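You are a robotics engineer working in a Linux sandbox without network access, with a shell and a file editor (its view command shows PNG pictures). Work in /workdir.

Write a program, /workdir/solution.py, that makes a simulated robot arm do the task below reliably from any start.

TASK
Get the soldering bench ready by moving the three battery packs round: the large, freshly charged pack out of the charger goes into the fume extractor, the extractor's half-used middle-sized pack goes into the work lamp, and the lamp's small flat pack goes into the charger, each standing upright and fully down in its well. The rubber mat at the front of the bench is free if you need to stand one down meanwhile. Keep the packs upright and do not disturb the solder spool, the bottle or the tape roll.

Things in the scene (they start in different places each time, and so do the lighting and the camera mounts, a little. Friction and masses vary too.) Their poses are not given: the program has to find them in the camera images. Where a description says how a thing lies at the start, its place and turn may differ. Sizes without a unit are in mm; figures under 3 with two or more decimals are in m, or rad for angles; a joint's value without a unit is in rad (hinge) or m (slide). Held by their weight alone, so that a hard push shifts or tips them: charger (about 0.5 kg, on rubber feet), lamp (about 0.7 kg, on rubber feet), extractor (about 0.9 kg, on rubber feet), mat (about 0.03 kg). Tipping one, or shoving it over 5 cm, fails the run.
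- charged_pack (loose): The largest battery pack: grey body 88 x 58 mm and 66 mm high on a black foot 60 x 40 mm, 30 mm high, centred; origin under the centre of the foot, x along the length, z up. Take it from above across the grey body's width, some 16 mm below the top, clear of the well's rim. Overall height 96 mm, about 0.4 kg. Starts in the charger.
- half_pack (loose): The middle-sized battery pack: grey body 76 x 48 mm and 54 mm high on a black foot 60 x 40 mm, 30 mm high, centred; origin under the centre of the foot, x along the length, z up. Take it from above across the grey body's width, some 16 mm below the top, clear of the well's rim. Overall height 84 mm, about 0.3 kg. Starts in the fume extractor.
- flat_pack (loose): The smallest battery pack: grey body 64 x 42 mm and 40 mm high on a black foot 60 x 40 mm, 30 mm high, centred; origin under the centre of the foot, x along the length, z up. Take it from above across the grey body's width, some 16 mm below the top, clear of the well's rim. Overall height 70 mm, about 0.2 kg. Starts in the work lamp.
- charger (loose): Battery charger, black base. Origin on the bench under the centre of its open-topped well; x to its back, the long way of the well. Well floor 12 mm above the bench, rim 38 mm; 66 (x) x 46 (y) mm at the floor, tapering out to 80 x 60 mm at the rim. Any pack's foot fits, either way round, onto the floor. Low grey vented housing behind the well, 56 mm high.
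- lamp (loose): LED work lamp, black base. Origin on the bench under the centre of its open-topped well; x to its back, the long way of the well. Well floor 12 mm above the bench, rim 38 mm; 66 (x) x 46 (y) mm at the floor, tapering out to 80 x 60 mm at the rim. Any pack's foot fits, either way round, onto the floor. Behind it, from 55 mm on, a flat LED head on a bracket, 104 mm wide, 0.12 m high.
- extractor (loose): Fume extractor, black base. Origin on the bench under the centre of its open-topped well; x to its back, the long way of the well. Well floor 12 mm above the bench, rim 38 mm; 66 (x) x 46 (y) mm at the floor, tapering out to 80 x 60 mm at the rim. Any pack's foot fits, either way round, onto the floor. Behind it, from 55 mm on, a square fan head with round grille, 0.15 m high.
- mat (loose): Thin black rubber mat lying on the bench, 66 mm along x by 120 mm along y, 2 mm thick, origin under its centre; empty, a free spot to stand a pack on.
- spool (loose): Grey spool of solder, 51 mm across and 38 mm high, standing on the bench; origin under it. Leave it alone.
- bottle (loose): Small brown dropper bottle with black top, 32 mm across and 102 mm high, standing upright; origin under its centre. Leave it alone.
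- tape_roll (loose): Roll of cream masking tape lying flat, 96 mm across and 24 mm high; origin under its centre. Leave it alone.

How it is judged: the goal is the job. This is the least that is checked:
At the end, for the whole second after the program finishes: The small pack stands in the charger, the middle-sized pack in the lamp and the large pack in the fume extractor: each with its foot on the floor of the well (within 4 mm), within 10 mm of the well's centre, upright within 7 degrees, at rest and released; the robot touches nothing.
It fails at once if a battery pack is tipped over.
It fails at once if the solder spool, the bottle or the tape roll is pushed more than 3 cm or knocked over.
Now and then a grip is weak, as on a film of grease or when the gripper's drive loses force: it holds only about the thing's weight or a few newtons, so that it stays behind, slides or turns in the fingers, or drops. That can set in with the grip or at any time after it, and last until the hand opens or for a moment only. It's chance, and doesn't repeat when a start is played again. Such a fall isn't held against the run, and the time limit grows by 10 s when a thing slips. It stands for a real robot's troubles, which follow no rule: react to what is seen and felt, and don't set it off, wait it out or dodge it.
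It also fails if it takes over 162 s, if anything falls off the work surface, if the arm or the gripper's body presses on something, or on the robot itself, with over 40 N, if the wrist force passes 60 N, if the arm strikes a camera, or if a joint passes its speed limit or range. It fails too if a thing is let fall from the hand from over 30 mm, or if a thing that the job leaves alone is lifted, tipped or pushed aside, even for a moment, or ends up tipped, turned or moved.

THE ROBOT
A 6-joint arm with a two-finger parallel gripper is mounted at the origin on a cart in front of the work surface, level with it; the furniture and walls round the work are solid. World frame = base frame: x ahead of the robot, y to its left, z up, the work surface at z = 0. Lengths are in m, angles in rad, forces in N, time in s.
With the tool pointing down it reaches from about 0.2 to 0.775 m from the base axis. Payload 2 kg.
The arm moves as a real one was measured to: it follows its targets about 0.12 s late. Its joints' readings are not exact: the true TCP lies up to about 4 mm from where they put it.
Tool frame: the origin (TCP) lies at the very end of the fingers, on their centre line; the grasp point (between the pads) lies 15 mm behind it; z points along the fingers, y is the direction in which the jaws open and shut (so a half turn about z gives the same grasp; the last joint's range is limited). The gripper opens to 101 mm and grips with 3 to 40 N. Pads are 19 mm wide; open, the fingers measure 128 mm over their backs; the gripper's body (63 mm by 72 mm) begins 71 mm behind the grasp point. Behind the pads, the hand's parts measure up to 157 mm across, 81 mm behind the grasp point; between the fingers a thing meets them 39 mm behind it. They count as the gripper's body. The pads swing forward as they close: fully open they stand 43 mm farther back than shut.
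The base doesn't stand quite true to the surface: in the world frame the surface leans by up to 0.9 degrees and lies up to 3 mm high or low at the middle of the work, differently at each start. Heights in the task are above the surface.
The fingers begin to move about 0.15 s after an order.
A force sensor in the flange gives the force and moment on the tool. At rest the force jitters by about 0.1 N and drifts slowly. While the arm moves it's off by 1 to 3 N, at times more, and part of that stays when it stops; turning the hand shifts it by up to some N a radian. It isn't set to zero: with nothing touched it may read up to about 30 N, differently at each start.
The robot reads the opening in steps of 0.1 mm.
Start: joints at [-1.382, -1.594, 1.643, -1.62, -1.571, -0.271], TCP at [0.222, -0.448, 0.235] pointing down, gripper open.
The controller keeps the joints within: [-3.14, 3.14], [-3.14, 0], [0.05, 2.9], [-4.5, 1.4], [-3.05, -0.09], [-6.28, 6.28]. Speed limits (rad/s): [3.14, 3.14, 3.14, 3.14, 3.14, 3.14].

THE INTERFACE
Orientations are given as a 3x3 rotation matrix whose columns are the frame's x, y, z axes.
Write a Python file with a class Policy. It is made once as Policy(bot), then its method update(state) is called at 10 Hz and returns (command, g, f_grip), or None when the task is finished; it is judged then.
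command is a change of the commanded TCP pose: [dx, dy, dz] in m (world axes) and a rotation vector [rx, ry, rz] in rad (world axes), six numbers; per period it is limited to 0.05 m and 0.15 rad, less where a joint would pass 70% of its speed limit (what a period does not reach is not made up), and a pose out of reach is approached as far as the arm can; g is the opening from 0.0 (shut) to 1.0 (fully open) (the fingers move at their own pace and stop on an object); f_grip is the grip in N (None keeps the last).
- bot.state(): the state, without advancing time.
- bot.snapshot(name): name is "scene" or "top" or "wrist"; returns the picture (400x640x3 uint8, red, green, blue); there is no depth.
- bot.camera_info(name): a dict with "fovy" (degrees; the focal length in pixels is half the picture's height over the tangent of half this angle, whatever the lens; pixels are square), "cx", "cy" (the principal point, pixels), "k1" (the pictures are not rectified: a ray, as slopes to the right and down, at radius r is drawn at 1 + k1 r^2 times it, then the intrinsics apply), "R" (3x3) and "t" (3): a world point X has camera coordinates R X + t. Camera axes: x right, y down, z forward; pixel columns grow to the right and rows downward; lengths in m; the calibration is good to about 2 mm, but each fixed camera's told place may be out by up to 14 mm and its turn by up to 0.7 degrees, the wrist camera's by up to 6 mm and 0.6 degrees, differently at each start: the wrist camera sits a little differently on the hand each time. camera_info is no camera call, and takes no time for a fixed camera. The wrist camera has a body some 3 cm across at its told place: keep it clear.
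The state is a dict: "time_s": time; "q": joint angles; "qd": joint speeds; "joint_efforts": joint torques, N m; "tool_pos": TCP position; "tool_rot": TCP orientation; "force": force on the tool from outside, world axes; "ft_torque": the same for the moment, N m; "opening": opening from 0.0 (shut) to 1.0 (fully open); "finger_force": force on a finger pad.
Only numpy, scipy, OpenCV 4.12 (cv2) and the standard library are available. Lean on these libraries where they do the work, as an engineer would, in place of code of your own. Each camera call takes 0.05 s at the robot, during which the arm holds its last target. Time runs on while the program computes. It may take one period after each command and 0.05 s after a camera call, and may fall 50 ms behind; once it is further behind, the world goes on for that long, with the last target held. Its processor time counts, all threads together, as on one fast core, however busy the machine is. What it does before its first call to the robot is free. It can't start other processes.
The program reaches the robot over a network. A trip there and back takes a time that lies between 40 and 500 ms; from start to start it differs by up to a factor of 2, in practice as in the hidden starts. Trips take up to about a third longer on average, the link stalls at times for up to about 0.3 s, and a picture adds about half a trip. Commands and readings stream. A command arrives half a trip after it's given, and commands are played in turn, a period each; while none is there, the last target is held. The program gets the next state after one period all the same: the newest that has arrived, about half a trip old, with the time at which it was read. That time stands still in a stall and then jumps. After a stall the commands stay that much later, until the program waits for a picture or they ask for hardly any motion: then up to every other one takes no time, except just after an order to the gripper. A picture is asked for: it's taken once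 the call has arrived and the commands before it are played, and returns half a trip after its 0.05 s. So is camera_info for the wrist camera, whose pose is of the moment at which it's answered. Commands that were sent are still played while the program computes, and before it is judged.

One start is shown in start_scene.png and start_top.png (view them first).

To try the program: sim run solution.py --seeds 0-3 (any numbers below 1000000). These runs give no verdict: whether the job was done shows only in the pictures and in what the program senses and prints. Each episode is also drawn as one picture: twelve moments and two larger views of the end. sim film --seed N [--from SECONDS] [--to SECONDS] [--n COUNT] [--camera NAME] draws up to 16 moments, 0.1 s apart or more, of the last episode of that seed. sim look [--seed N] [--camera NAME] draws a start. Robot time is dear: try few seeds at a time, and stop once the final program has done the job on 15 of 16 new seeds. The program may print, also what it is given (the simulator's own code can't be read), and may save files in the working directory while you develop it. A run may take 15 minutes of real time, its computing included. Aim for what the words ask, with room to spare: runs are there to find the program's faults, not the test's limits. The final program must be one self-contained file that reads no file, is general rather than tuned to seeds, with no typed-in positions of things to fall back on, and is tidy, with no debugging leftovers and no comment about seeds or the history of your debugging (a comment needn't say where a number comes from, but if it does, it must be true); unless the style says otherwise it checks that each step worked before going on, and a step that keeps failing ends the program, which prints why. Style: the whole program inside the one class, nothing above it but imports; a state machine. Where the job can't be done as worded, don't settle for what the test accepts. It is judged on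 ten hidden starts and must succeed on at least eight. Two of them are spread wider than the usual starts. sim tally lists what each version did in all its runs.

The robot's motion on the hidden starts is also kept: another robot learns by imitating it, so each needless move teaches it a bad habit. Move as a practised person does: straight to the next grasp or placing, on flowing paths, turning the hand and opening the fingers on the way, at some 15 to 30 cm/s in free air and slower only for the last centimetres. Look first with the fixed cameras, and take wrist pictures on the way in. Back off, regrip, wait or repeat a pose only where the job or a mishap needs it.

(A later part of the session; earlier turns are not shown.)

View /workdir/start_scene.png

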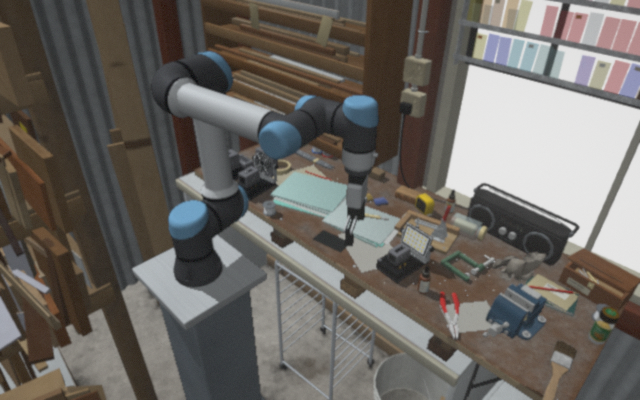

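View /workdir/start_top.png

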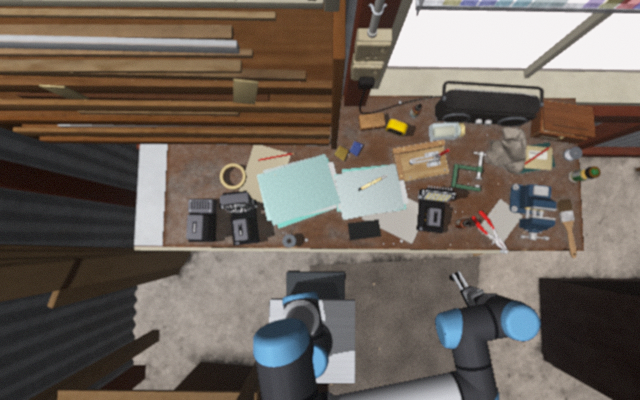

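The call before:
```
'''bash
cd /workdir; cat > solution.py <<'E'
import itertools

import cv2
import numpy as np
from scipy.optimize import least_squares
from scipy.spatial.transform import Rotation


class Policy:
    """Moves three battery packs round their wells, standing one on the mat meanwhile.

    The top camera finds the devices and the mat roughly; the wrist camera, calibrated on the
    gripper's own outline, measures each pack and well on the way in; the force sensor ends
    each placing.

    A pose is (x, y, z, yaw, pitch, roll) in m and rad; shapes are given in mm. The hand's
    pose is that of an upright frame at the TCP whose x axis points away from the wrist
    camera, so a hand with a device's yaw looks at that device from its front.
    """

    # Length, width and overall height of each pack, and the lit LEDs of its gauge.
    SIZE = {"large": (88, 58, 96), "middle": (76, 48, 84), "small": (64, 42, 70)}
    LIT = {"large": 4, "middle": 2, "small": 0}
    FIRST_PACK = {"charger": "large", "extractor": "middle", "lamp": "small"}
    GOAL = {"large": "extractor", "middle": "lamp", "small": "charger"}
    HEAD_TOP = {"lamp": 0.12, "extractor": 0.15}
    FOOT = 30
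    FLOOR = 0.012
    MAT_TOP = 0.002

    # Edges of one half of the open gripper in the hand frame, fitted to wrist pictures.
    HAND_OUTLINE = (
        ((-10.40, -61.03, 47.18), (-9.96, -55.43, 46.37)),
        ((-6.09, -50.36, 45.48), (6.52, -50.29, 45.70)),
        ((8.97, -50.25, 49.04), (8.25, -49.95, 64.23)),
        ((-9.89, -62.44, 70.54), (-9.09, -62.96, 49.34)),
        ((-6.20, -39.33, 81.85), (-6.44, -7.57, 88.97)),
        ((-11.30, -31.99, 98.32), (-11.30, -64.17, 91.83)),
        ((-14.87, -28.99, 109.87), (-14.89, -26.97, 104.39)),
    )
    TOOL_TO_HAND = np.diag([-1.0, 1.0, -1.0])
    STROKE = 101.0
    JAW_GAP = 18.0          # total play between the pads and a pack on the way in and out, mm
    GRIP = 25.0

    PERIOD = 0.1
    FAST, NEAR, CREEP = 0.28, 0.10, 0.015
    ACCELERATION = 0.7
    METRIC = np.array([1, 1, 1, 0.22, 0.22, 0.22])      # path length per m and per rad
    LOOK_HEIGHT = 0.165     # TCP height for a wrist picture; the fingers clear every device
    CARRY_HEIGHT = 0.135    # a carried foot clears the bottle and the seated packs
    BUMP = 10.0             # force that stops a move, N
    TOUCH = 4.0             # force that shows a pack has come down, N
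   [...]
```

```text
0 1.12 | cha 0.96 vs 0.77 [ 0.42  0.34 -0.05] | ext 0.88 vs 0.77 [0.45 0.49 0.  ] | lam 0.77 vs 0.76 [ 0.4  -0.44 -0.1 ] | mat 0.90 vs 0.64 [ 0.38 -0.12  0.05] 
1 1.10 | cha 0.93 vs 0.76 [0.45 0.5  0.15] | ext 0.90 vs 0.79 [0.41 0.34 0.05] | lam 0.75 vs 0.71 [ 0.4  -0.41 -0.05] | mat 0.89 vs 0.63 [ 0.4  -0.23 -0.25] 
2 1.09 | cha 0.92 vs 0.77 [ 0.53  0.43 -0.05] | ext 0.69 vs 0.84 [0.38 0.55 0.  ] | lam 0.79 vs 0.64 [ 0.41 -0.48  0.  ] | mat 0.68 vs 0.63 [ 0.5   0.74 -0.15] 
3 1.10 | cha 0.89 vs 0.76 [0.45 0.4  0.  ] | ext 0.82 vs 0.72 [0.4  0.28 0.  ] | lam 0.74 vs 0.66 [ 0.4  -0.41 -0.05] | mat 0.94 vs 0.62 [ 0.37 -0.17  0.  ] 
4 1.05 | cha 0.88 vs 0.72 [ 0.38 -0.42 -0.05] | ext 0.85 vs 0.75 [0.4  0.27 0.1 ] | lam 0.81 vs 0.71 [0.52 0.45 0.1 ] | mat 0.89 vs 0.70 [ 0.35 -0.29 -0.3 ] 
5 1.03 | cha 0.87 vs 0.73 [ 0.39 -0.38 -0.05] | ext 0.85 vs 0.69 [ 0.44  0.4  -0.05] | lam 0.78 vs 0.73 [ 0.4   0.25 -0.1 ] | mat 0.94 vs 0.71 [ 0.38 -0.1   0.15] 
6 1.02 | cha 0.86 vs 0.76 [ 0.38 -0.43 -0.05] | ext 0.87 vs 0.72 [0.46 0.44 0.05] | lam 0.79 vs 0.71 [ 0.41  0.25 -0.05] | mat 0.90 vs 0.64 [ 0.39 -0.18 -0.1 ] 
7 0.95 | cha 0.87 vs 0.77 [ 0.4  -0.4  -0.05] | ext 0.85 vs 0.73 [ 0.43  0.32 -0.05] | lam 0.83 vs 0.73 [0.42 0.53 0.05] | mat 0.92 vs 0.62 [ 0.37 -0.26 -0.05] 
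8 1.12 | cha 0.90 vs 0.78 [0.38 0.29 0.1 ] | ext 0.87 vs 0.73 [ 0.38  0.47 -0.05] | lam 0.75 vs 0.76 [ 0.4  -0.43 -0.05] | mat 0.92 vs 0.72 [ 0.36 -0.27 -0.05] 
9 1.11 | cha 0.92 vs 0.76 [0.45 0.47 0.  ] | ext 0.80 vs 0.77 [ 0.42 -0.41  0.05] | lam 0.76 vs 0.67 [0.45 0.3  0.  ] | mat 0.89 vs 0.62 [ 0.37 -0.23  0.05] 
10 1.21 | cha 0.93 vs 0.77 [ 0.39  0.32 -0.1 ] | ext 0.88 vs 0.75 [0.4  0.49 0.  ] | lam 0.84 vs 0.79 [ 0.39 -0.44  0.  ] | mat 0.93 vs 0.73 [ 0.39 -0.08  0.1 ] 
11 1.15 | cha 0.94 vs 0.74 [0.47 0.49 0.  ] | ext 0.88 vs 0.78 [0.39 0.27 0.  ] | lam 0.68 vs 0.66 [ 0.36 -0.4  -0.05] | mat 0.87 vs 0.72 [ 0.34 -0.24 -0.1 ] 
12 1.12 | cha 0.84 vs 0.75 [ 0.38 -0.4  -0.05] | ext 0.81 vs 0.71 [0.41 0.3  0.  ] | lam 0.65 vs 0.75 [ 0.51  0.42 -0.1 ] | mat 0.91 vs 0.64 [ 0.39 -0.14 -0.05] 
13 1.09 | cha 0.80 vs 0.77 [ 0.45 -0.4  -0.05] | ext 0.84 vs 0.69 [0.46 0.27 0.1 ] | lam 0.82 vs 0.72 [ 0.44  0.42 -0.15] | mat 0.86 vs 0.62 [ 0.41 -0.24  0.2 ] 
14 1.07 | cha 0.94 vs 0.77 [ 0.37  0.5  -0.1 ] | ext 0.85 vs 0.76 [ 0.39 -0.5   0.2 ] | lam 0.86 vs 0.71 [0.4  0.34 0.15] | mat 0.91 vs 0.74 [ 0.37 -0.13  0.15] 
15 1.00 | cha 0.90 vs 0.72 [ 0.4   0.25 -0.15] | ext 0.84 vs 0.77 [0.51 0.44 0.1 ] | lam 0.71 vs 0.69 [ 0.41 -0.4  -0.05] | mat 0.94 vs 0.61 [ 0.38 -0.18  0.  ] 
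16 1.16 | cha 0.86 vs 0.75 [ 0.4 -0.4  0. ] | ext 0.84 vs 0.73 [0.45 0.27 0.05] | lam 0.80 vs 0.65 [0.44 0.45 0.05] | mat 0.92 vs 0.63 [ 0.38 -0.2  -0.2 ] 
17 1.08 | cha 0.91 vs 0.78 [ 0.41 -0.5  -0.15] | ext 0.84 vs 0.78 [0.46 0.29 0.15] | lam 0.79 vs 0.66 [0.51 0.49 0.15] | mat 0.96 vs 0.62 [ 0.38 -0.16 -0.2 ] 
18 1.09 | cha 0.92 vs 0.80 [ 0.39  0.24 -0.15] | ext 0.87 vs 0.71 [0.46 0.43 0.05] | lam 0.74 vs 0.72 [ 0.44 -0.45  0.05] | mat 0.87 vs 0.69 [ 0.39 -0.21 -0.05] 
19 1.09 | cha 0.89 vs 0.76 [ 0.4  -0.45  0.1 ] | ext 0.84 vs 0.73 [0.48 0.48 0.  ] | lam 0.80 vs 0.78 [0.39 0.29 0.05] | mat 0.89 vs 0.71 [ 0.36 -0.28 -0.1 ] 
20 1.05 | cha 0.74 vs 0.78 [ 0.4  -0.61 -0.8 ] | ext 0.75 vs 0.66 [0.37 0.57 0.  ] | lam 0.74 vs 0.73 [ 0.4   0.47 -0.05] | mat 0.86 vs 0.82 [ 0.37 -0.26 -0.05] 
21 1.02 | cha 0.88 vs 0.73 [ 0.39  0.26 -0.1 ] | ext 0.84 vs 0.80 [ 0.5   0.5  -0.05] | lam 0.68 vs 0.74 [ 0.35 -0.4  -0.1 ] | mat 0.88 vs 0.65 [ 0.34 -0.17 -0.15] 
22 1.01 | cha 0.88 vs 0.77 [ 0.37 -0.39  0.1 ] | ext 0.84 vs 0.73 [ 0.46  0.49 -0.15] | lam 0.78 vs 0.76 [0.43 0.29 0.1 ] | mat 0.93 vs 0.62 [ 0.34 -0.24 -0.2 ] 
23 0.95 | cha 0.91 vs 0.80 [0.42 0.34 0.15] | ext 0.90 vs 0.82 [0.42 0.49 0.  ] | lam 0.75 vs 0.73 [ 0.43 -0.4   0.  ] | mat 0.87 vs 0.69 [ 0.4  -0.21  0.1 ] 
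24 1.16 | cha 0.90 vs 0.74 [ 0.43  0.28 -0.05] | ext 0.79 vs 0.77 [ 0.42 -0.4  -0.05] | lam 0.79 vs 0.62 [ 0.49  0.47 -0.1 ] | mat 0.91 vs 0.60 [ 0.39 -0.22 -0.1 ] 
25 1.15 | cha 0.88 vs 0.77 [ 0.41 -0.44 -0.05] | ext 0.85 vs 0.70 [0.4  0.25 0.05] | lam 0.80 vs 0.72 [0.43 0.39 0.  ] | mat 0.87 vs 0.68 [ 0.39 -0.1  -0.05] 
26 1.13 | cha 0.93 vs 0.77 [0.5  0.43 0.05] | ext 0.81 vs 0.76 [ 0.39  0.25 -0.05] | lam 0.76 vs 0.71 [ 0.38 -0.47 -0.1 ] | mat 0.89 vs 0.72 [ 0.39 -0.25  0.05] 
27 1.13 | cha 0.93 vs 0.76 [0.45 0.35 0.  ] | ext 0.89 vs 0.67 [0.45 0.51 0.05] | lam 0.78 vs 0.76 [ 0.38 -0.45 -0.1 ] | mat 0.90 vs 0.64 [ 0.4  -0.16  0.05] 
28 1.11 | cha 0.93 vs 0.74 [0.41 0.45 0.1 ] | ext 0.87 vs 0.80 [ 0.41 -0.46  0.1 ] | lam 0.79 vs 0.69 [0.42 0.28 0.  ] | mat 0.81 vs 0.74 [ 0.38 -0.28 -0.2 ] 
29 1.09 | cha 0.94 vs 0.77 [ 0.4   0.32 -0.1 ] | ext 0.83 vs 0.77 [ 0.39 -0.44  0.  ] | lam 0.81 vs 0.75 [ 0.43  0.5  -0.05] | mat 0.89 vs 0.71 [ 0.38 -0.21  0.05] 
30 1.06 | cha 0.88 vs 0.74 [ 0.41 -0.4   0.05] | ext 0.88 vs 0.70 [0.45 0.42 0.  ] | lam 0.81 vs 0.78 [ 0.4   0.24 -0.15] | mat 0.88 vs 0.71 [ 0.38 -0.21 -0.3 ] 
31 0.99 | cha 0.87 vs 0.74 [ 0.39 -0.43  0.  ] | ext 0.77 vs 0.72 [0.4  0.28 0.15] | lam 0.71 vs 0.61 [ 0.45  0.45 -0.2 ] | mat 0.92 vs 0.64 [ 0.37 -0.17 -0.2 ] 
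32 0.92 | cha 0.91 vs 0.74 [ 0.44  0.32 -0.1 ] | ext 0.87 vs 0.76 [0.44 0.44 0.  ] | lam 0.76 vs 0.75 [ 0.41 -0.43  0.05] | mat 0.93 vs 0.60 [ 0.37 -0.17 -0.05] 
33 0.92 | cha 0.89 vs 0.71 [ 0.42 -0.43  0.  ] | ext 0.89 vs 0.73 [ 0.37  0.24 -0.1 ] | lam 0.83 vs 0.76 [0.48 0.47 0.  ] | mat 0.91 vs 0.78 [ 0.34 -0.23 -0.1 ] 
34 0.94 | cha 0.93 vs 0.74 [0.42 0.31 0.15] | ext 0.82 vs 0.79 [ 0.43 -0.45  0.1 ] | lam 0.81 vs 0.73 [0.44 0.45 0.  ] | mat 0.90 vs 0.60 [ 0.38 -0.27 -0.2 ] 
35 0.94 | cha 0.92 vs 0.75 [0.46 0.4  0.1 ] | ext 0.78 vs 0.77 [ 0.4  -0.39  0.  ] | lam 0.81 vs 0.74 [0.39 0.25 0.05] | mat 0.88 vs 0.61 [ 0.39 -0.21  0.1 ] 
36 0.92 | cha 0.92 vs 0.76 [ 0.47  0.48 -0.05] | ext 0.83 vs 0.78 [ 0.39 -0.42  0.  ] | lam 0.81 vs 0.72 [0.38 0.34 0.15] | mat 0.90 vs 0.72 [ 0.36 -0.29 -0.1 ] 
37 0.93 | cha 0.92 vs 0.77 [0.39 0.25 0.05] | ext 0.88 vs 0.75 [ 0.37 -0.48  0.05] | lam 0.81 vs 0.74 [ 0.46  0.46 -0.15] | mat 0.92 vs 0.65 [ 0.38 -0.24  0.05] 
38 0.92 | cha 0.94 vs 0.78 [0.4  0.26 0.  ] | ext 0.87 vs 0.73 [ 0.45  0.41 -0.15] | lam 0.74 vs 0.69 [ 0.42 -0.43  0.  ] | mat 0.94 vs 0.66 [ 0.36 -0.16  0.  ] 
39 0.91 | cha 0.90 vs 0.74 [ 0.42  0.43 -0.05] | ext 0.80 vs 0.78 [ 0.44 -0.4   0.05] | lam 0.78 vs 0.76 [ 0.4   0.23 -0.05] | mat 0.92 vs 0.63 [ 0.39 -0.19  0.05] 
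40 0.92 | cha 0.93 vs 0.75 [ 0.42  0.48 -0.2 ] | ext 0.80 vs 0.78 [ 0.4  -0.45 -0.05] | lam 0.81 vs 0.74 [ 0.46  0.29 -0.1 ] | mat 0.94 vs 0.62 [ 0.37 -0.16  0.  ] 
41 0.93 | cha 0.81 vs 0.76 [ 0.39 -0.41 -0.1 ] | ext 0.82 vs 0.71 [0.42 0.28 0.05] | lam 0.83 vs 0.72 [0.43 0.44 0.  ] | mat 0.96 vs 0.71 [ 0.35 -0.14 -0.1 ] 
42 0.94 | cha 0.90 vs 0.74 [0.56 0.42 0.05] | ext 0.83 vs 0.77 [ 0.37 -0.39  0.1 ] | lam 0.77 vs 0.70 [ 0.42  0.28 -0.05] | mat 0.96 vs 0.62 [ 0.35 -0.1   0.2 ] 
43 0.94 | cha 0.92 vs 0.75 [0.48 0.48 0.1 ] | ext 0.81 vs 0.78 [ 0.4  -0.42  0.  ] | lam 0.83 vs 0.72 [0.42 0.29 0.15] | mat 0.92 vs 0.61 [ 0.4  -0.13  0.15] 
44 0.93 | cha 0.94 vs 0.76 [0.42 0.38 0.15] | ext 0.83 vs 0.78 [ 0.43 -0.41  0.  ] | lam 0.84 vs 0.68 [0.38 0.23 0.  ] | mat 0.87 vs 0.79 [ 0.38 -0.22 -0.2 ] 
45 0.93 | cha 0.89 vs 0.75 [ 0.38 -0.48  0.1 ] | ext 0.88 vs 0.74 [0.41 0.29 0.  ] | lam 0.76 vs 0.67 [0.51 0.43 0.15] | mat 0.94 vs 0.72 [ 0.36 -0.15 -0.15] 
46 0.92 | cha 0.90 vs 0.77 [0.42 0.23 0.  ] | ext 0.84 vs 0.79 [ 0.42 -0.41  0.05] | lam 0.84 vs 0.74 [0.56 0.43 0.05] | mat 0.80 vs 0.64 [ 0.37 -0.19 -0.1 ] 
47 0.92 | cha 0.94 vs 0.77 [ 0.44  0.42 -0.15] | ext 0.86 vs 0.77 [0.39 0.26 0.1 ] | lam 0.78 vs 0.67 [ 0.4  -0.42  0.1 ] | mat 0.90 vs 0.71 [ 0.4  -0.24 -0.15] 
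48 1.00 | cha 0.92 vs 0.77 [0.38 0.36 0.05] | ext 0.89 vs 0.68 [ 0.42  0.5  -0.15] | lam 0.71 vs 0.72 [ 0.38 -0.43  0.  ] | mat 0.87 vs 0.74 [ 0.38 -0.28 -0.05] 
49 1.02 | cha 0.93 vs 0.74 [0.51 0.46 0.  ] | ext 0.83 vs 0.77 [ 0.39 -0.46  0.  ] | lam 0.85 vs 0.74 [0.45 0.3  0.1 ] | mat 0.95 vs 0.62 [ 0.36 -0.14  0.05] 
50 1.02 | cha 0.87 vs 0.80 [ 0.39 -0.47  0.15] | ext 0.85 vs 0.75 [ 0.51  0.45 -0.1 ] | lam 0.78 vs 0.69 [ 0.41  0.32 -0.1 ] | mat 0.88 vs 0.67 [ 0.37 -0.28 -0.2 ] 
51 1.01 | cha 0.85 vs 0.77 [ 0.4  -0.39  0.  ] | ext 0.88 vs 0.71 [ 0.51  0.46 -0.2 ] | lam 0.82 vs 0.74 [0.43 0.31 0.  ] | mat 0.84 vs 0.65 [ 0.41 -0.13  0.1 ] 
52 1.02 | cha 0.94 vs 0.76 [ 0.43  0.46 -0.2 ] | ext 0.88 vs 0.79 [0.4  0.29 0.  ] | lam 0.79 vs 0.76 [ 0.39 -0.43 -0.15] | mat 0.95 vs 0.75 [ 0.36 -0.16 -0.2 ] 
53 0.99 | cha 0.94 vs 0.76 [0.44 0.25 0.05] | ext 0.85 vs 0.74 [ 0.38 -0.47 -0.2 ] | lam 0.81 vs 0.72 [ 0.55  0.43 -0.15] | mat 0.97 vs 0.63 [ 0.37 -0.15  0.05] 
54 0.99 | cha 0.91 vs 0.74 [ 0.46  0.42 -0.05] | ext 0.81 vs 0.77 [ 0.38  0.25 -0.1 ] | lam 0.78 vs 0.73 [ 0.39 -0.44 -0.1 ] | mat 0.94 vs 0.63 [ 0.38 -0.09  0.  ] 
55 0.97 | cha 0.85 vs 0.76 [ 0.43 -0.39  0.  ] | ext 0.88 vs 0.69 [0.45 0.48 0.  ] | lam 0.78 vs 0.64 [0.41 0.32 0.1 ] | mat 0.90 vs 0.69 [ 0.37 -0.21 -0.25] 
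56 0.99 | cha 0.93 vs 0.76 [0.49 0.43 0.2 ] | ext 0.87 vs 0.78 [0.41 0.27 0.05] | lam 0.75 vs 0.72 [ 0.45 -0.42  0.  ] | mat 0.88 vs 0.77 [ 0.37 -0.17 -0.2 ] 
57 1.02 | cha 0.92 vs 0.76 [ 0.39  0.23 -0.05] | ext 0.87 vs 0.73 [ 0.47  0.47 -0.05] | lam 0.81 vs 0.75 [ 0.36 -0.49  0.05] | mat 0.91 vs 0.71 [ 0.34 -0.22 -0.1 ] 
58 1.02 | cha 0.87 vs 0.77 [ 0.46  0.31 -0.1 ] | ext 0.75 vs 0.79 [ 0.41 -0.36 -0.05] | lam 0.81 vs 0.73 [ 0.53  0.47 -0.1 ] | mat 0.92 vs 0.64 [ 0.39 -0.08  0.  ] 
59 1.03 | cha 0.93 vs 0.75 [ 0.39  0.52 -0.05] | ext 0.86 vs 0.79 [ 0.39 -0.43  0.05] | lam 0.80 vs 0.74 [0.39 0.33 0.1 ] | mat 0.91 vs 0.73 [ 0.36 -0.17 -0.1 ] 
60 1.00 | cha 0.94 vs 0.73 [0.46 0.46 0.15] | ext 0.83 vs 0.79 [ 0.41 -0.46 -0.1 ] | lam 0.83 vs 0.74 [0.43 0.32 0.15] | mat 0.88 vs 0.64 [ 0.37 -0.21 -0.25] 
61 0.94 | cha 0.90 vs 0.74 [ 0.4  -0.48  0.1 ] | ext 0.83 vs 0.73 [0.52 0.41 0.1 ] | lam 0.76 vs 0.64 [ 0.39  0.23 -0.1 ] | mat 0.91 vs 0.67 [ 0.39 -0.2  -0.05] 
62 0.97 | cha 0.90 vs 0.82 [ 0.4  -0.41 -0.05] | ext 0.88 vs 0.71 [ 0.43  0.5  -0.1 ] | lam 0.83 vs 0.77 [0.42 0.33 0.1 ] | mat 0.93 vs 0.72 [ 0.36 -0.26 -0.2 ] 
63 0.90 | cha 0.92 vs 0.76 [ 0.39  0.31 -0.1 ] | ext 0.88 vs 0.81 [ 0.43  0.49 -0.1 ] | lam 0.70 vs 0.76 [ 0.4  -0.41 -0.1 ] | mat 0.86 vs 0.72 [ 0.39 -0.29  0.  ] 
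64 0.90 | cha 0.84 vs 0.72 [ 0.38 -0.43  0.  ] | ext 0.78 vs 0.69 [0.45 0.28 0.  ] | lam 0.75 vs 0.67 [0.39 0.4  0.  ] | mat 0.93 vs 0.71 [ 0.35 -0.21 -0.05] 
65 0.91 | cha 0.90 vs 0.75 [ 0.41 -0.41 -0.05] | ext 0.85 vs 0.70 [ 0.41  0.5  -0.15] | lam 0.82 vs 0.79 [ 0.37  0.26 -0.1 ] | mat 0.88 vs 0.81 [ 0.38 -0.26 -0.1 ] 
66 0.90 | cha 0.86 vs 0.77 [ 0.41 -0.46 -0.1 ] | ext 0.84 vs 0.69 [0.41 0.49 0.  ] | lam 0.76 vs 0.72 [0.46 0.33 0.1 ] | mat 0.90 vs 0.62 [ 0.39 -0.23 -0.1 ] 
67 0.95 | cha 0.91 vs 0.77 [0.46 0.28 0.1 ] | ext 0.82 vs 0.71 [ 0.38 -0.41  0.05] | lam 0.77 vs 0.68 [ 0.44  0.45 -0.15] | mat 0.94 vs 0.69 [ 0.38 -0.15 -0.05] 
68 0.94 | cha 0.94 vs 0.77 [0.42 0.46 0.  ] | ext 0.87 vs 0.83 [ 0.36 -0.45  0.05] | lam 0.82 vs 0.71 [0.41 0.32 0.  ] | mat 0.85 vs 0.67 [ 0.36 -0.27 -0.25] 
69 0.95 | cha 0.82 vs 0.76 [ 0.41 -0.38  0.1 ] | ext 0.85 vs 0.68 [0.39 0.25 0.  ] | lam 0.84 vs 0.74 [0.44 0.48 0.1 ] | mat 0.88 vs 0.65 [ 0.38 -0.11  0.1 ] 
70 0.94 | cha 0.94 vs 0.76 [0.46 0.44 0.15] | ext 0.84 vs 0.82 [ 0.38 -0.39 -0.05] | lam 0.82 vs 0.79 [ 0.4   0.28 -0.2 ] | mat 0.79 vs 0.74 [ 0.38 -0.18  0.05] 
71 0.90 | cha 0.92 vs 0.76 [0.46 0.29 0.  ] | ext 0.87 vs 0.74 [ 0.52  0.45 -0.05] | lam 0.82 vs 0.74 [ 0.4  -0.49 -0.05] | mat 0.85 vs 0.63 [ 0.39 -0.1   0.05] 
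72 0.93 | cha 0.85 vs 0.77 [ 0.39 -0.4   0.  ] | ext 0.86 vs 0.71 [0.42 0.35 0.1 ] | lam 0.83 vs 0.78 [ 0.43  0.52 -0.15] | mat 0.79 vs 0.65 [ 0.39 -0.25 -0.25] 
73 0.92 | cha 0.85 vs 0.78 [ 0.39 -0.38  0.2 ] | ext 0.86 vs 0.72 [0.4  0.5  0.05] | lam 0.76 vs 0.66 [0.41 0.35 0.  ] | mat 0.96 vs 0.66 [ 0.36 -0.12 -0.1 ] 
74 0.94 | cha 0.95 vs 0.76 [ 0.4  -0.49  0.  ] | ext 0.88 vs 0.74 [ 0.46  0.47 -0.05] | lam 0.86 vs 0.78 [0.4  0.32 0.1 ] | mat 0.78 vs 0.76 [ 0.51  0.73 -0.15] 
75 0.99 | cha 0.86 vs 0.74 [ 0.39 -0.44  0.1 ] | ext 0.80 vs 0.72 [0.42 0.3  0.05] | lam 0.75 vs 0.64 [0.4  0.46 0.1 ] | mat 0.92 vs 0.68 [ 0.37 -0.07  0.  ] 
76 1.00 | cha 0.87 vs 0.79 [ 0.41 -0.41  0.15] | ext 0.88 vs 0.75 [ 0.42  0.46 -0.15] | lam 0.82 vs 0.76 [0.42 0.31 0.15] | mat 0.86 vs 0.68 [ 0.4  -0.15  0.1 ] 
77 1.01 | cha 0.90 vs 0.75 [ 0.45  0.29 -0.05] | ext 0.84 vs 0.74 [ 0.46  0.43 -0.05] | lam 0.78 vs 0.81 [ 0.4  -0.43  0.  ] | mat 0.84 vs 0.68 [ 0.4  -0.27  0.  ] 
78 0.96 | cha 0.91 vs 0.75 [0.47 0.47 0.1 ] | ext 0.85 vs 0.77 [ 0.41  0.3  -0.1 ] | lam 0.75 vs 0.75 [ 0.4  -0.4  -0.05] | mat 0.95 vs 0.65 [ 0.37 -0.12  0.  ] 
79 0.94 | cha 0.91 vs 0.75 [0.41 0.28 0.05] | ext 0.76 vs 0.76 [ 0.38 -0.38  0.1 ] | lam 0.79 vs 0.75 [ 0.43  0.43 -0.1 ] | mat 0.87 vs 0.64 [ 0.35 -0.25 -0.05] 
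80 0.91 | cha 0.87 vs 0.74 [ 0.4 -0.4 -0.1] | ext 0.87 vs 0.71 [0.37 0.27 0.1 ] | lam 0.82 vs 0.72 [0.45 0.44 0.  ] | mat 0.89 vs 0.69 [ 0.37 -0.23 -0.2 ] 
81 0.91 | cha 0.83 vs 0.76 [ 0.45 -0.45  0.1 ] | ext 0.83 vs 0.69 [0.43 0.26 0.05] | lam 0.81 vs 0.72 [ 0.54  0.41 -0.1 ] | mat 0.88 vs 0.62 [ 0.39 -0.15 -0.05] 
82 0.95 | cha 0.88 vs 0.76 [0.42 0.26 0.15] | ext 0.85 vs 0.80 [ 0.39 -0.38 -0.05] | lam 0.78 vs 0.70 [ 0.4   0.41 -0.1 ] | mat 0.91 vs 0.66 [ 0.36 -0.2  -0.15] 
83 0.93 | cha 0.93 vs 0.74 [ 0.53  0.39 -0.1 ] | ext 0.87 vs 0.80 [0.4  0.23 0.  ] | lam 0.78 vs 0.68 [ 0.39 -0.44 -0.05] | mat 0.91 vs 0.67 [ 0.37 -0.27 -0.2 ] 
84 0.95 | cha 0.94 vs 0.76 [0.41 0.46 0.1 ] | ext 0.87 vs 0.80 [ 0.37  0.25 -0.1 ] | lam 0.80 vs 0.77 [ 0.38 -0.4   0.1 ] | mat 0.92 vs 0.63 [ 0.36 -0.1   0.  ] 
85 0.93 | cha 0.92 vs 0.77 [0.39 0.25 0.  ] | ext 0.88 vs 0.71 [ 0.4  -0.51  0.  ] | lam 0.81 vs 0.71 [0.42 0.38 0.  ] | mat 0.91 vs 0.60 [ 0.39 -0.09  0.  ] 
86 0.90 | cha 0.91 vs 0.76 [0.47 0.45 0.05] | ext 0.89 vs 0.76 [0.42 0.27 0.  ] | lam 0.78 vs 0.72 [ 0.41 -0.4   0.  ] | mat 0.83 vs 0.61 [ 0.4  -0.14  0.05] 
87 0.90 | cha 0.93 vs 0.76 [ 0.41  0.28 -0.05] | ext 0.88 vs 0.78 [ 0.38 -0.47 -0.1 ] | lam 0.80 vs 0.72 [0.46 0.43 0.  ] | mat 0.86 vs 0.65 [ 0.38 -0.25 -0.2 ] 
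88 0.97 | cha 0.92 vs 0.75 [0.54 0.45 0.05] | ext 0.87 vs 0.77 [0.42 0.29 0.  ] | lam 0.81 vs 0.69 [ 0.38 -0.5  -0.05] | mat 0.87 vs 0.62 [ 0.36 -0.19 -0.2 ] 
89 1.00 | cha 0.86 vs 0.69 [ 0.38 -0.42 -0.15] | ext 0.84 vs 0.73 [0.39 0.33 0.1 ] | lam 0.81 vs 0.77 [0.47 0.49 0.  ] | mat 0.78 vs 0.63 [ 0.35 -0.24  0.1 ] 
90 1.02 | cha 0.80 vs 0.76 [0.61 0.57 0.45] | ext 0.89 vs 0.68 [0.42 0.52 0.  ] | lam 0.85 vs 0.75 [0.5  0.32 0.15] | mat 0.83 vs 0.66 [ 0.37 -0.24 -0.1 ] 
91 1.02 | cha 0.86 vs 0.77 [ 0.43 -0.39 -0.05] | ext 0.86 vs 0.70 [0.49 0.46 0.05] | lam 0.83 vs 0.74 [0.43 0.3  0.1 ] | mat 0.91 vs 0.62 [ 0.41 -0.23 -0.1 ] 
92 1.02 | cha 0.93 vs 0.77 [ 0.42  0.5  -0.05] | ext 0.82 vs 0.78 [0.41 0.33 0.15] | lam 0.80 vs 0.65 [ 0.41 -0.49  0.05] | mat 0.84 vs 0.72 [ 0.37 -0.29  0.  ] 
93 1.01 | cha 0.88 vs 0.77 [0.45 0.26 0.  ] | ext 0.82 vs 0.72 [0.39 0.47 0.1 ] | lam 0.80 vs 0.73 [ 0.38 -0.5   0.  ] | mat 0.89 vs 0.70 [ 0.37 -0.24 -0.1 ] 
94 1.00 | cha 0.92 vs 0.75 [0.46 0.43 0.15] | ext 0.87 vs 0.80 [0.41 0.26 0.05] | lam 0.62 vs 0.74 [ 0.43 -0.44 -0.1 ] | mat 0.84 vs 0.68 [ 0.4  -0.12 -0.05] 
95 0.97 | cha 0.83 vs 0.77 [ 0.49  0.33 -0.1 ] | ext 0.82 vs 0.72 [0.42 0.48 0.  ] | lam 0.75 vs 0.66 [ 0.38 -0.48  0.05] | mat 0.92 vs 0.66 [ 0.38 -0.28 -0.05] 
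96 0.90 | cha 0.93 vs 0.74 [ 0.48  0.47 -0.05] | ext 0.86 vs 0.79 [ 0.38 -0.46 -0.1 ] | lam 0.74 vs 0.68 [0.45 0.3  0.1 ] | mat 0.84 vs 0.62 [ 0.37 -0.19 -0.3 ] 
97 0.89 | cha 0.92 vs 0.75 [0.41 0.28 0.2 ] | ext 0.76 vs 0.72 [ 0.39 -0.39 -0.05] | lam 0.79 vs 0.67 [ 0.46  0.45 -0.15] | mat 0.87 vs 0.64 [ 0.37 -0.2  -0.15] 
98 0.90 | cha 0.89 vs 0.75 [ 0.39  0.25 -0.05] | ext 0.85 vs 0.79 [ 0.38  0.39 -0.1 ] | lam 0.73 vs 0.76 [ 0.39 -0.42 -0.1 ] | mat 0.91 vs 0.71 [ 0.35 -0.23 -0.25] 
99 0.89 | cha 0.90 vs 0.76 [0.53 0.44 0.15] | ext 0.85 vs 0.75 [ 0.42  0.28 -0.1 ] | lam 0.73 vs 0.76 [ 0.4  -0.37 -0.05] | mat 0.94 vs 0.64 [ 0.36 -0.12  0.15] 
100 0.91 | cha 0.80 vs 0.77 [ 0.41 -0.39 -0.1 ] | ext 0.84 vs 0.71 [ 0.47  0.44 -0.1 ] | lam 0.68 vs 0.61 [0.43 0.29 0.1 ] | mat 0.87 vs 0.67 [ 0.37 -0.2  -0.25] 
101 0.88 | cha 0.93 vs 0.76 [ 0.37 -0.49  0.05] | ext 0.82 vs 0.76 [0.46 0.28 0.05] | lam 0.78 vs 0.72 [ 0.43  0.44 -0.05] | mat 0.87 vs 0.63 [ 0.38 -0.24 -0.05] 
102 0.91 | cha 0.93 vs 0.79 [ 0.39  0.46 -0.05] | ext 0.80 vs 0.80 [0.49 0.27 0.  ] | lam 0.65 vs 0.64 [ 0.43 -0.44  0.  ] | mat 0.87 vs 0.69 [ 0.41 -0.27  0.  ] 
103 0.93 | cha 0.86 vs 0.78 [ 0.4  -0.38  0.15] | ext 0.84 vs 0.69 [0.4  0.51 0.  ] | lam 0.74 vs 0.73 [0.46 0.29 0.05] | mat 0.92 vs 0.70 [ 0.37 -0.13 -0.05] 
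104 0.91 | cha 0.95 vs 0.75 [ 0.49  0.46 -0.2 ] | ext 0.84 vs 0.79 [ 0.41 -0.44  0.05] | lam 0.83 vs 0.71 [0.42 0.27 0.05] | mat 0.97 vs 0.63 [ 0.38 -0.13  0.05] 
105 0.92 | cha 0.91 vs 0.74 [0.47 0.48 0.  ] | ext 0.82 vs 0.78 [ 0.43 -0.43  0.1 ] | lam 0.71 vs 0.71 [0.44 0.26 0.  ] | mat 0.91 vs 0.70 [ 0.4  -0.13  0.05] 
106 0.94 | cha 0.92 vs 0.79 [0.42 0.32 0.1 ] | ext 0.88 vs 0.78 [0.42 0.53 0.  ] | lam 0.70 vs 0.78 [ 0.38 -0.39  0.  ] | mat 0.89 vs 0.69 [ 0.36 -0.25 -0.2 ] 
107 0.91 | cha 0.94 vs 0.78 [ 0.39  0.26 -0.1 ] | ext 0.83 vs 0.77 [ 0.41 -0.44  0.  ] | lam 0.77 vs 0.67 [ 0.42  0.39 -0.1 ] | mat 0.91 vs 0.71 [ 0.39 -0.24  0.05] 
108 0.92 | cha 0.83 vs 0.74 [ 0.39 -0.46 -0.05] | ext 0.80 vs 0.70 [0.44 0.26 0.  ] | lam 0.78 vs 0.66 [0.48 0.45 0.05] | mat 0.76 vs 0.64 [ 0.4  -0.15  0.05] 
109 0.92 | cha 0.83 vs 0.75 [ 0.39 -0.39 -0.05] | ext 0.84 vs 0.71 [ 0.39  0.43 -0.05] | lam 0.77 vs 0.70 [ 0.38  0.27 -0.05] | mat 0.91 vs 0.68 [ 0.35 -0.19 -0.35] 
110 0.92 | cha 0.86 vs 0.82 [ 0.35 -0.47  0.05] | ext 0.89 vs 0.71 [ 0.45  0.49 -0.15] | lam 0.83 vs 0.61 [0.42 0.33 0.  ] | mat 0.93 vs 0.65 [ 0.34 -0.17 -0.15] 
111 0.95 | cha 0.76 vs 0.76 [ 0.39 -0.46  0.1 ] | ext 0.84 vs 0.67 [0.5  0.45 0.05] | lam 0.83 vs 0.77 [0.41 0.29 0.15] | mat 0.91 vs 0.77 [ 0.37 -0.19  0.  ] 
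112 0.88 | cha 0.93 vs 0.80 [ 0.36  0.24 -0.15] | ext 0.86 vs 0.69 [0.39 0.37 0.1 ] | lam 0.77 vs 0.71 [ 0.42 -0.42 -0.05] | mat 0.96 vs 0.73 [ 0.35 -0.17 -0.15] 
113 0.91 | cha 0.88 vs 0.75 [0.43 0.49 0.  ] | ext 0.81 vs 0.79 [0.43 0.29 0.  ] | lam 0.78 vs 0.75 [ 0.38 -0.48 -0.1 ] | mat 0.88 vs 0.66 [ 0.37 -0.19 -0.15] 
114 0.89 | cha 0.92 vs 0.74 [0.49 0.39 0.05] | ext 0.88 vs 0.78 [ 0.38 -0.46 -0.15] | lam 0.81 vs 0.70 [0.41 0.24 0.  ] | mat 0.93 vs 0.66 [ 0.38 -0.25 -0.05] 
115 0.91 | cha 0.90 vs 0.74 [0.48 0.44 0.1 ] | ext 0.82 vs 0.79 [ 0.4   0.25 -0.1 ] | lam 0.84 vs 0.70 [ 0.4  -0.48 -0.05] | mat 0.93 vs 0.66 [ 0.35 -0.28 -0.1 ] 
116 0.89 | cha 0.88 vs 0.75 [0.5  0.31 0.1 ] | ext 0.84 vs 0.76 [ 0.36 -0.45  0.  ] | lam 0.83 vs 0.70 [0.41 0.47 0.1 ] | mat 0.91 vs 0.61 [ 0.34 -0.25 -0.2 ] 
117 0.90 | cha 0.87 vs 0.76 [ 0.54  0.41 -0.15] | ext 0.82 vs 0.69 [ 0.39 -0.41 -0.1 ] | lam 0.85 vs 0.72 [0.4  0.23 0.  ] | mat 0.85 vs 0.66 [ 0.39 -0.22 -0.1 ] 
118 0.94 | cha 0.94 vs 0.77 [ 0.48  0.47 -0.1 ] | ext 0.86 vs 0.77 [ 0.4  -0.43 -0.05] | lam 0.75 vs 0.76 [ 0.39  0.25 -0.1 ] | mat 0.86 vs 0.65 [ 0.38 -0.1   0.  ] 
119 0.99 | cha 0.77 vs 0.75 [ 0.4  -0.61 -0.8 ] | ext 0.80 vs 0.69 [ 0.38  0.27 -0.05] | lam 0.77 vs 0.64 [0.4  0.41 0.1 ] | mat 0.89 vs 0.68 [ 0.39 -0.21  0.05]
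```

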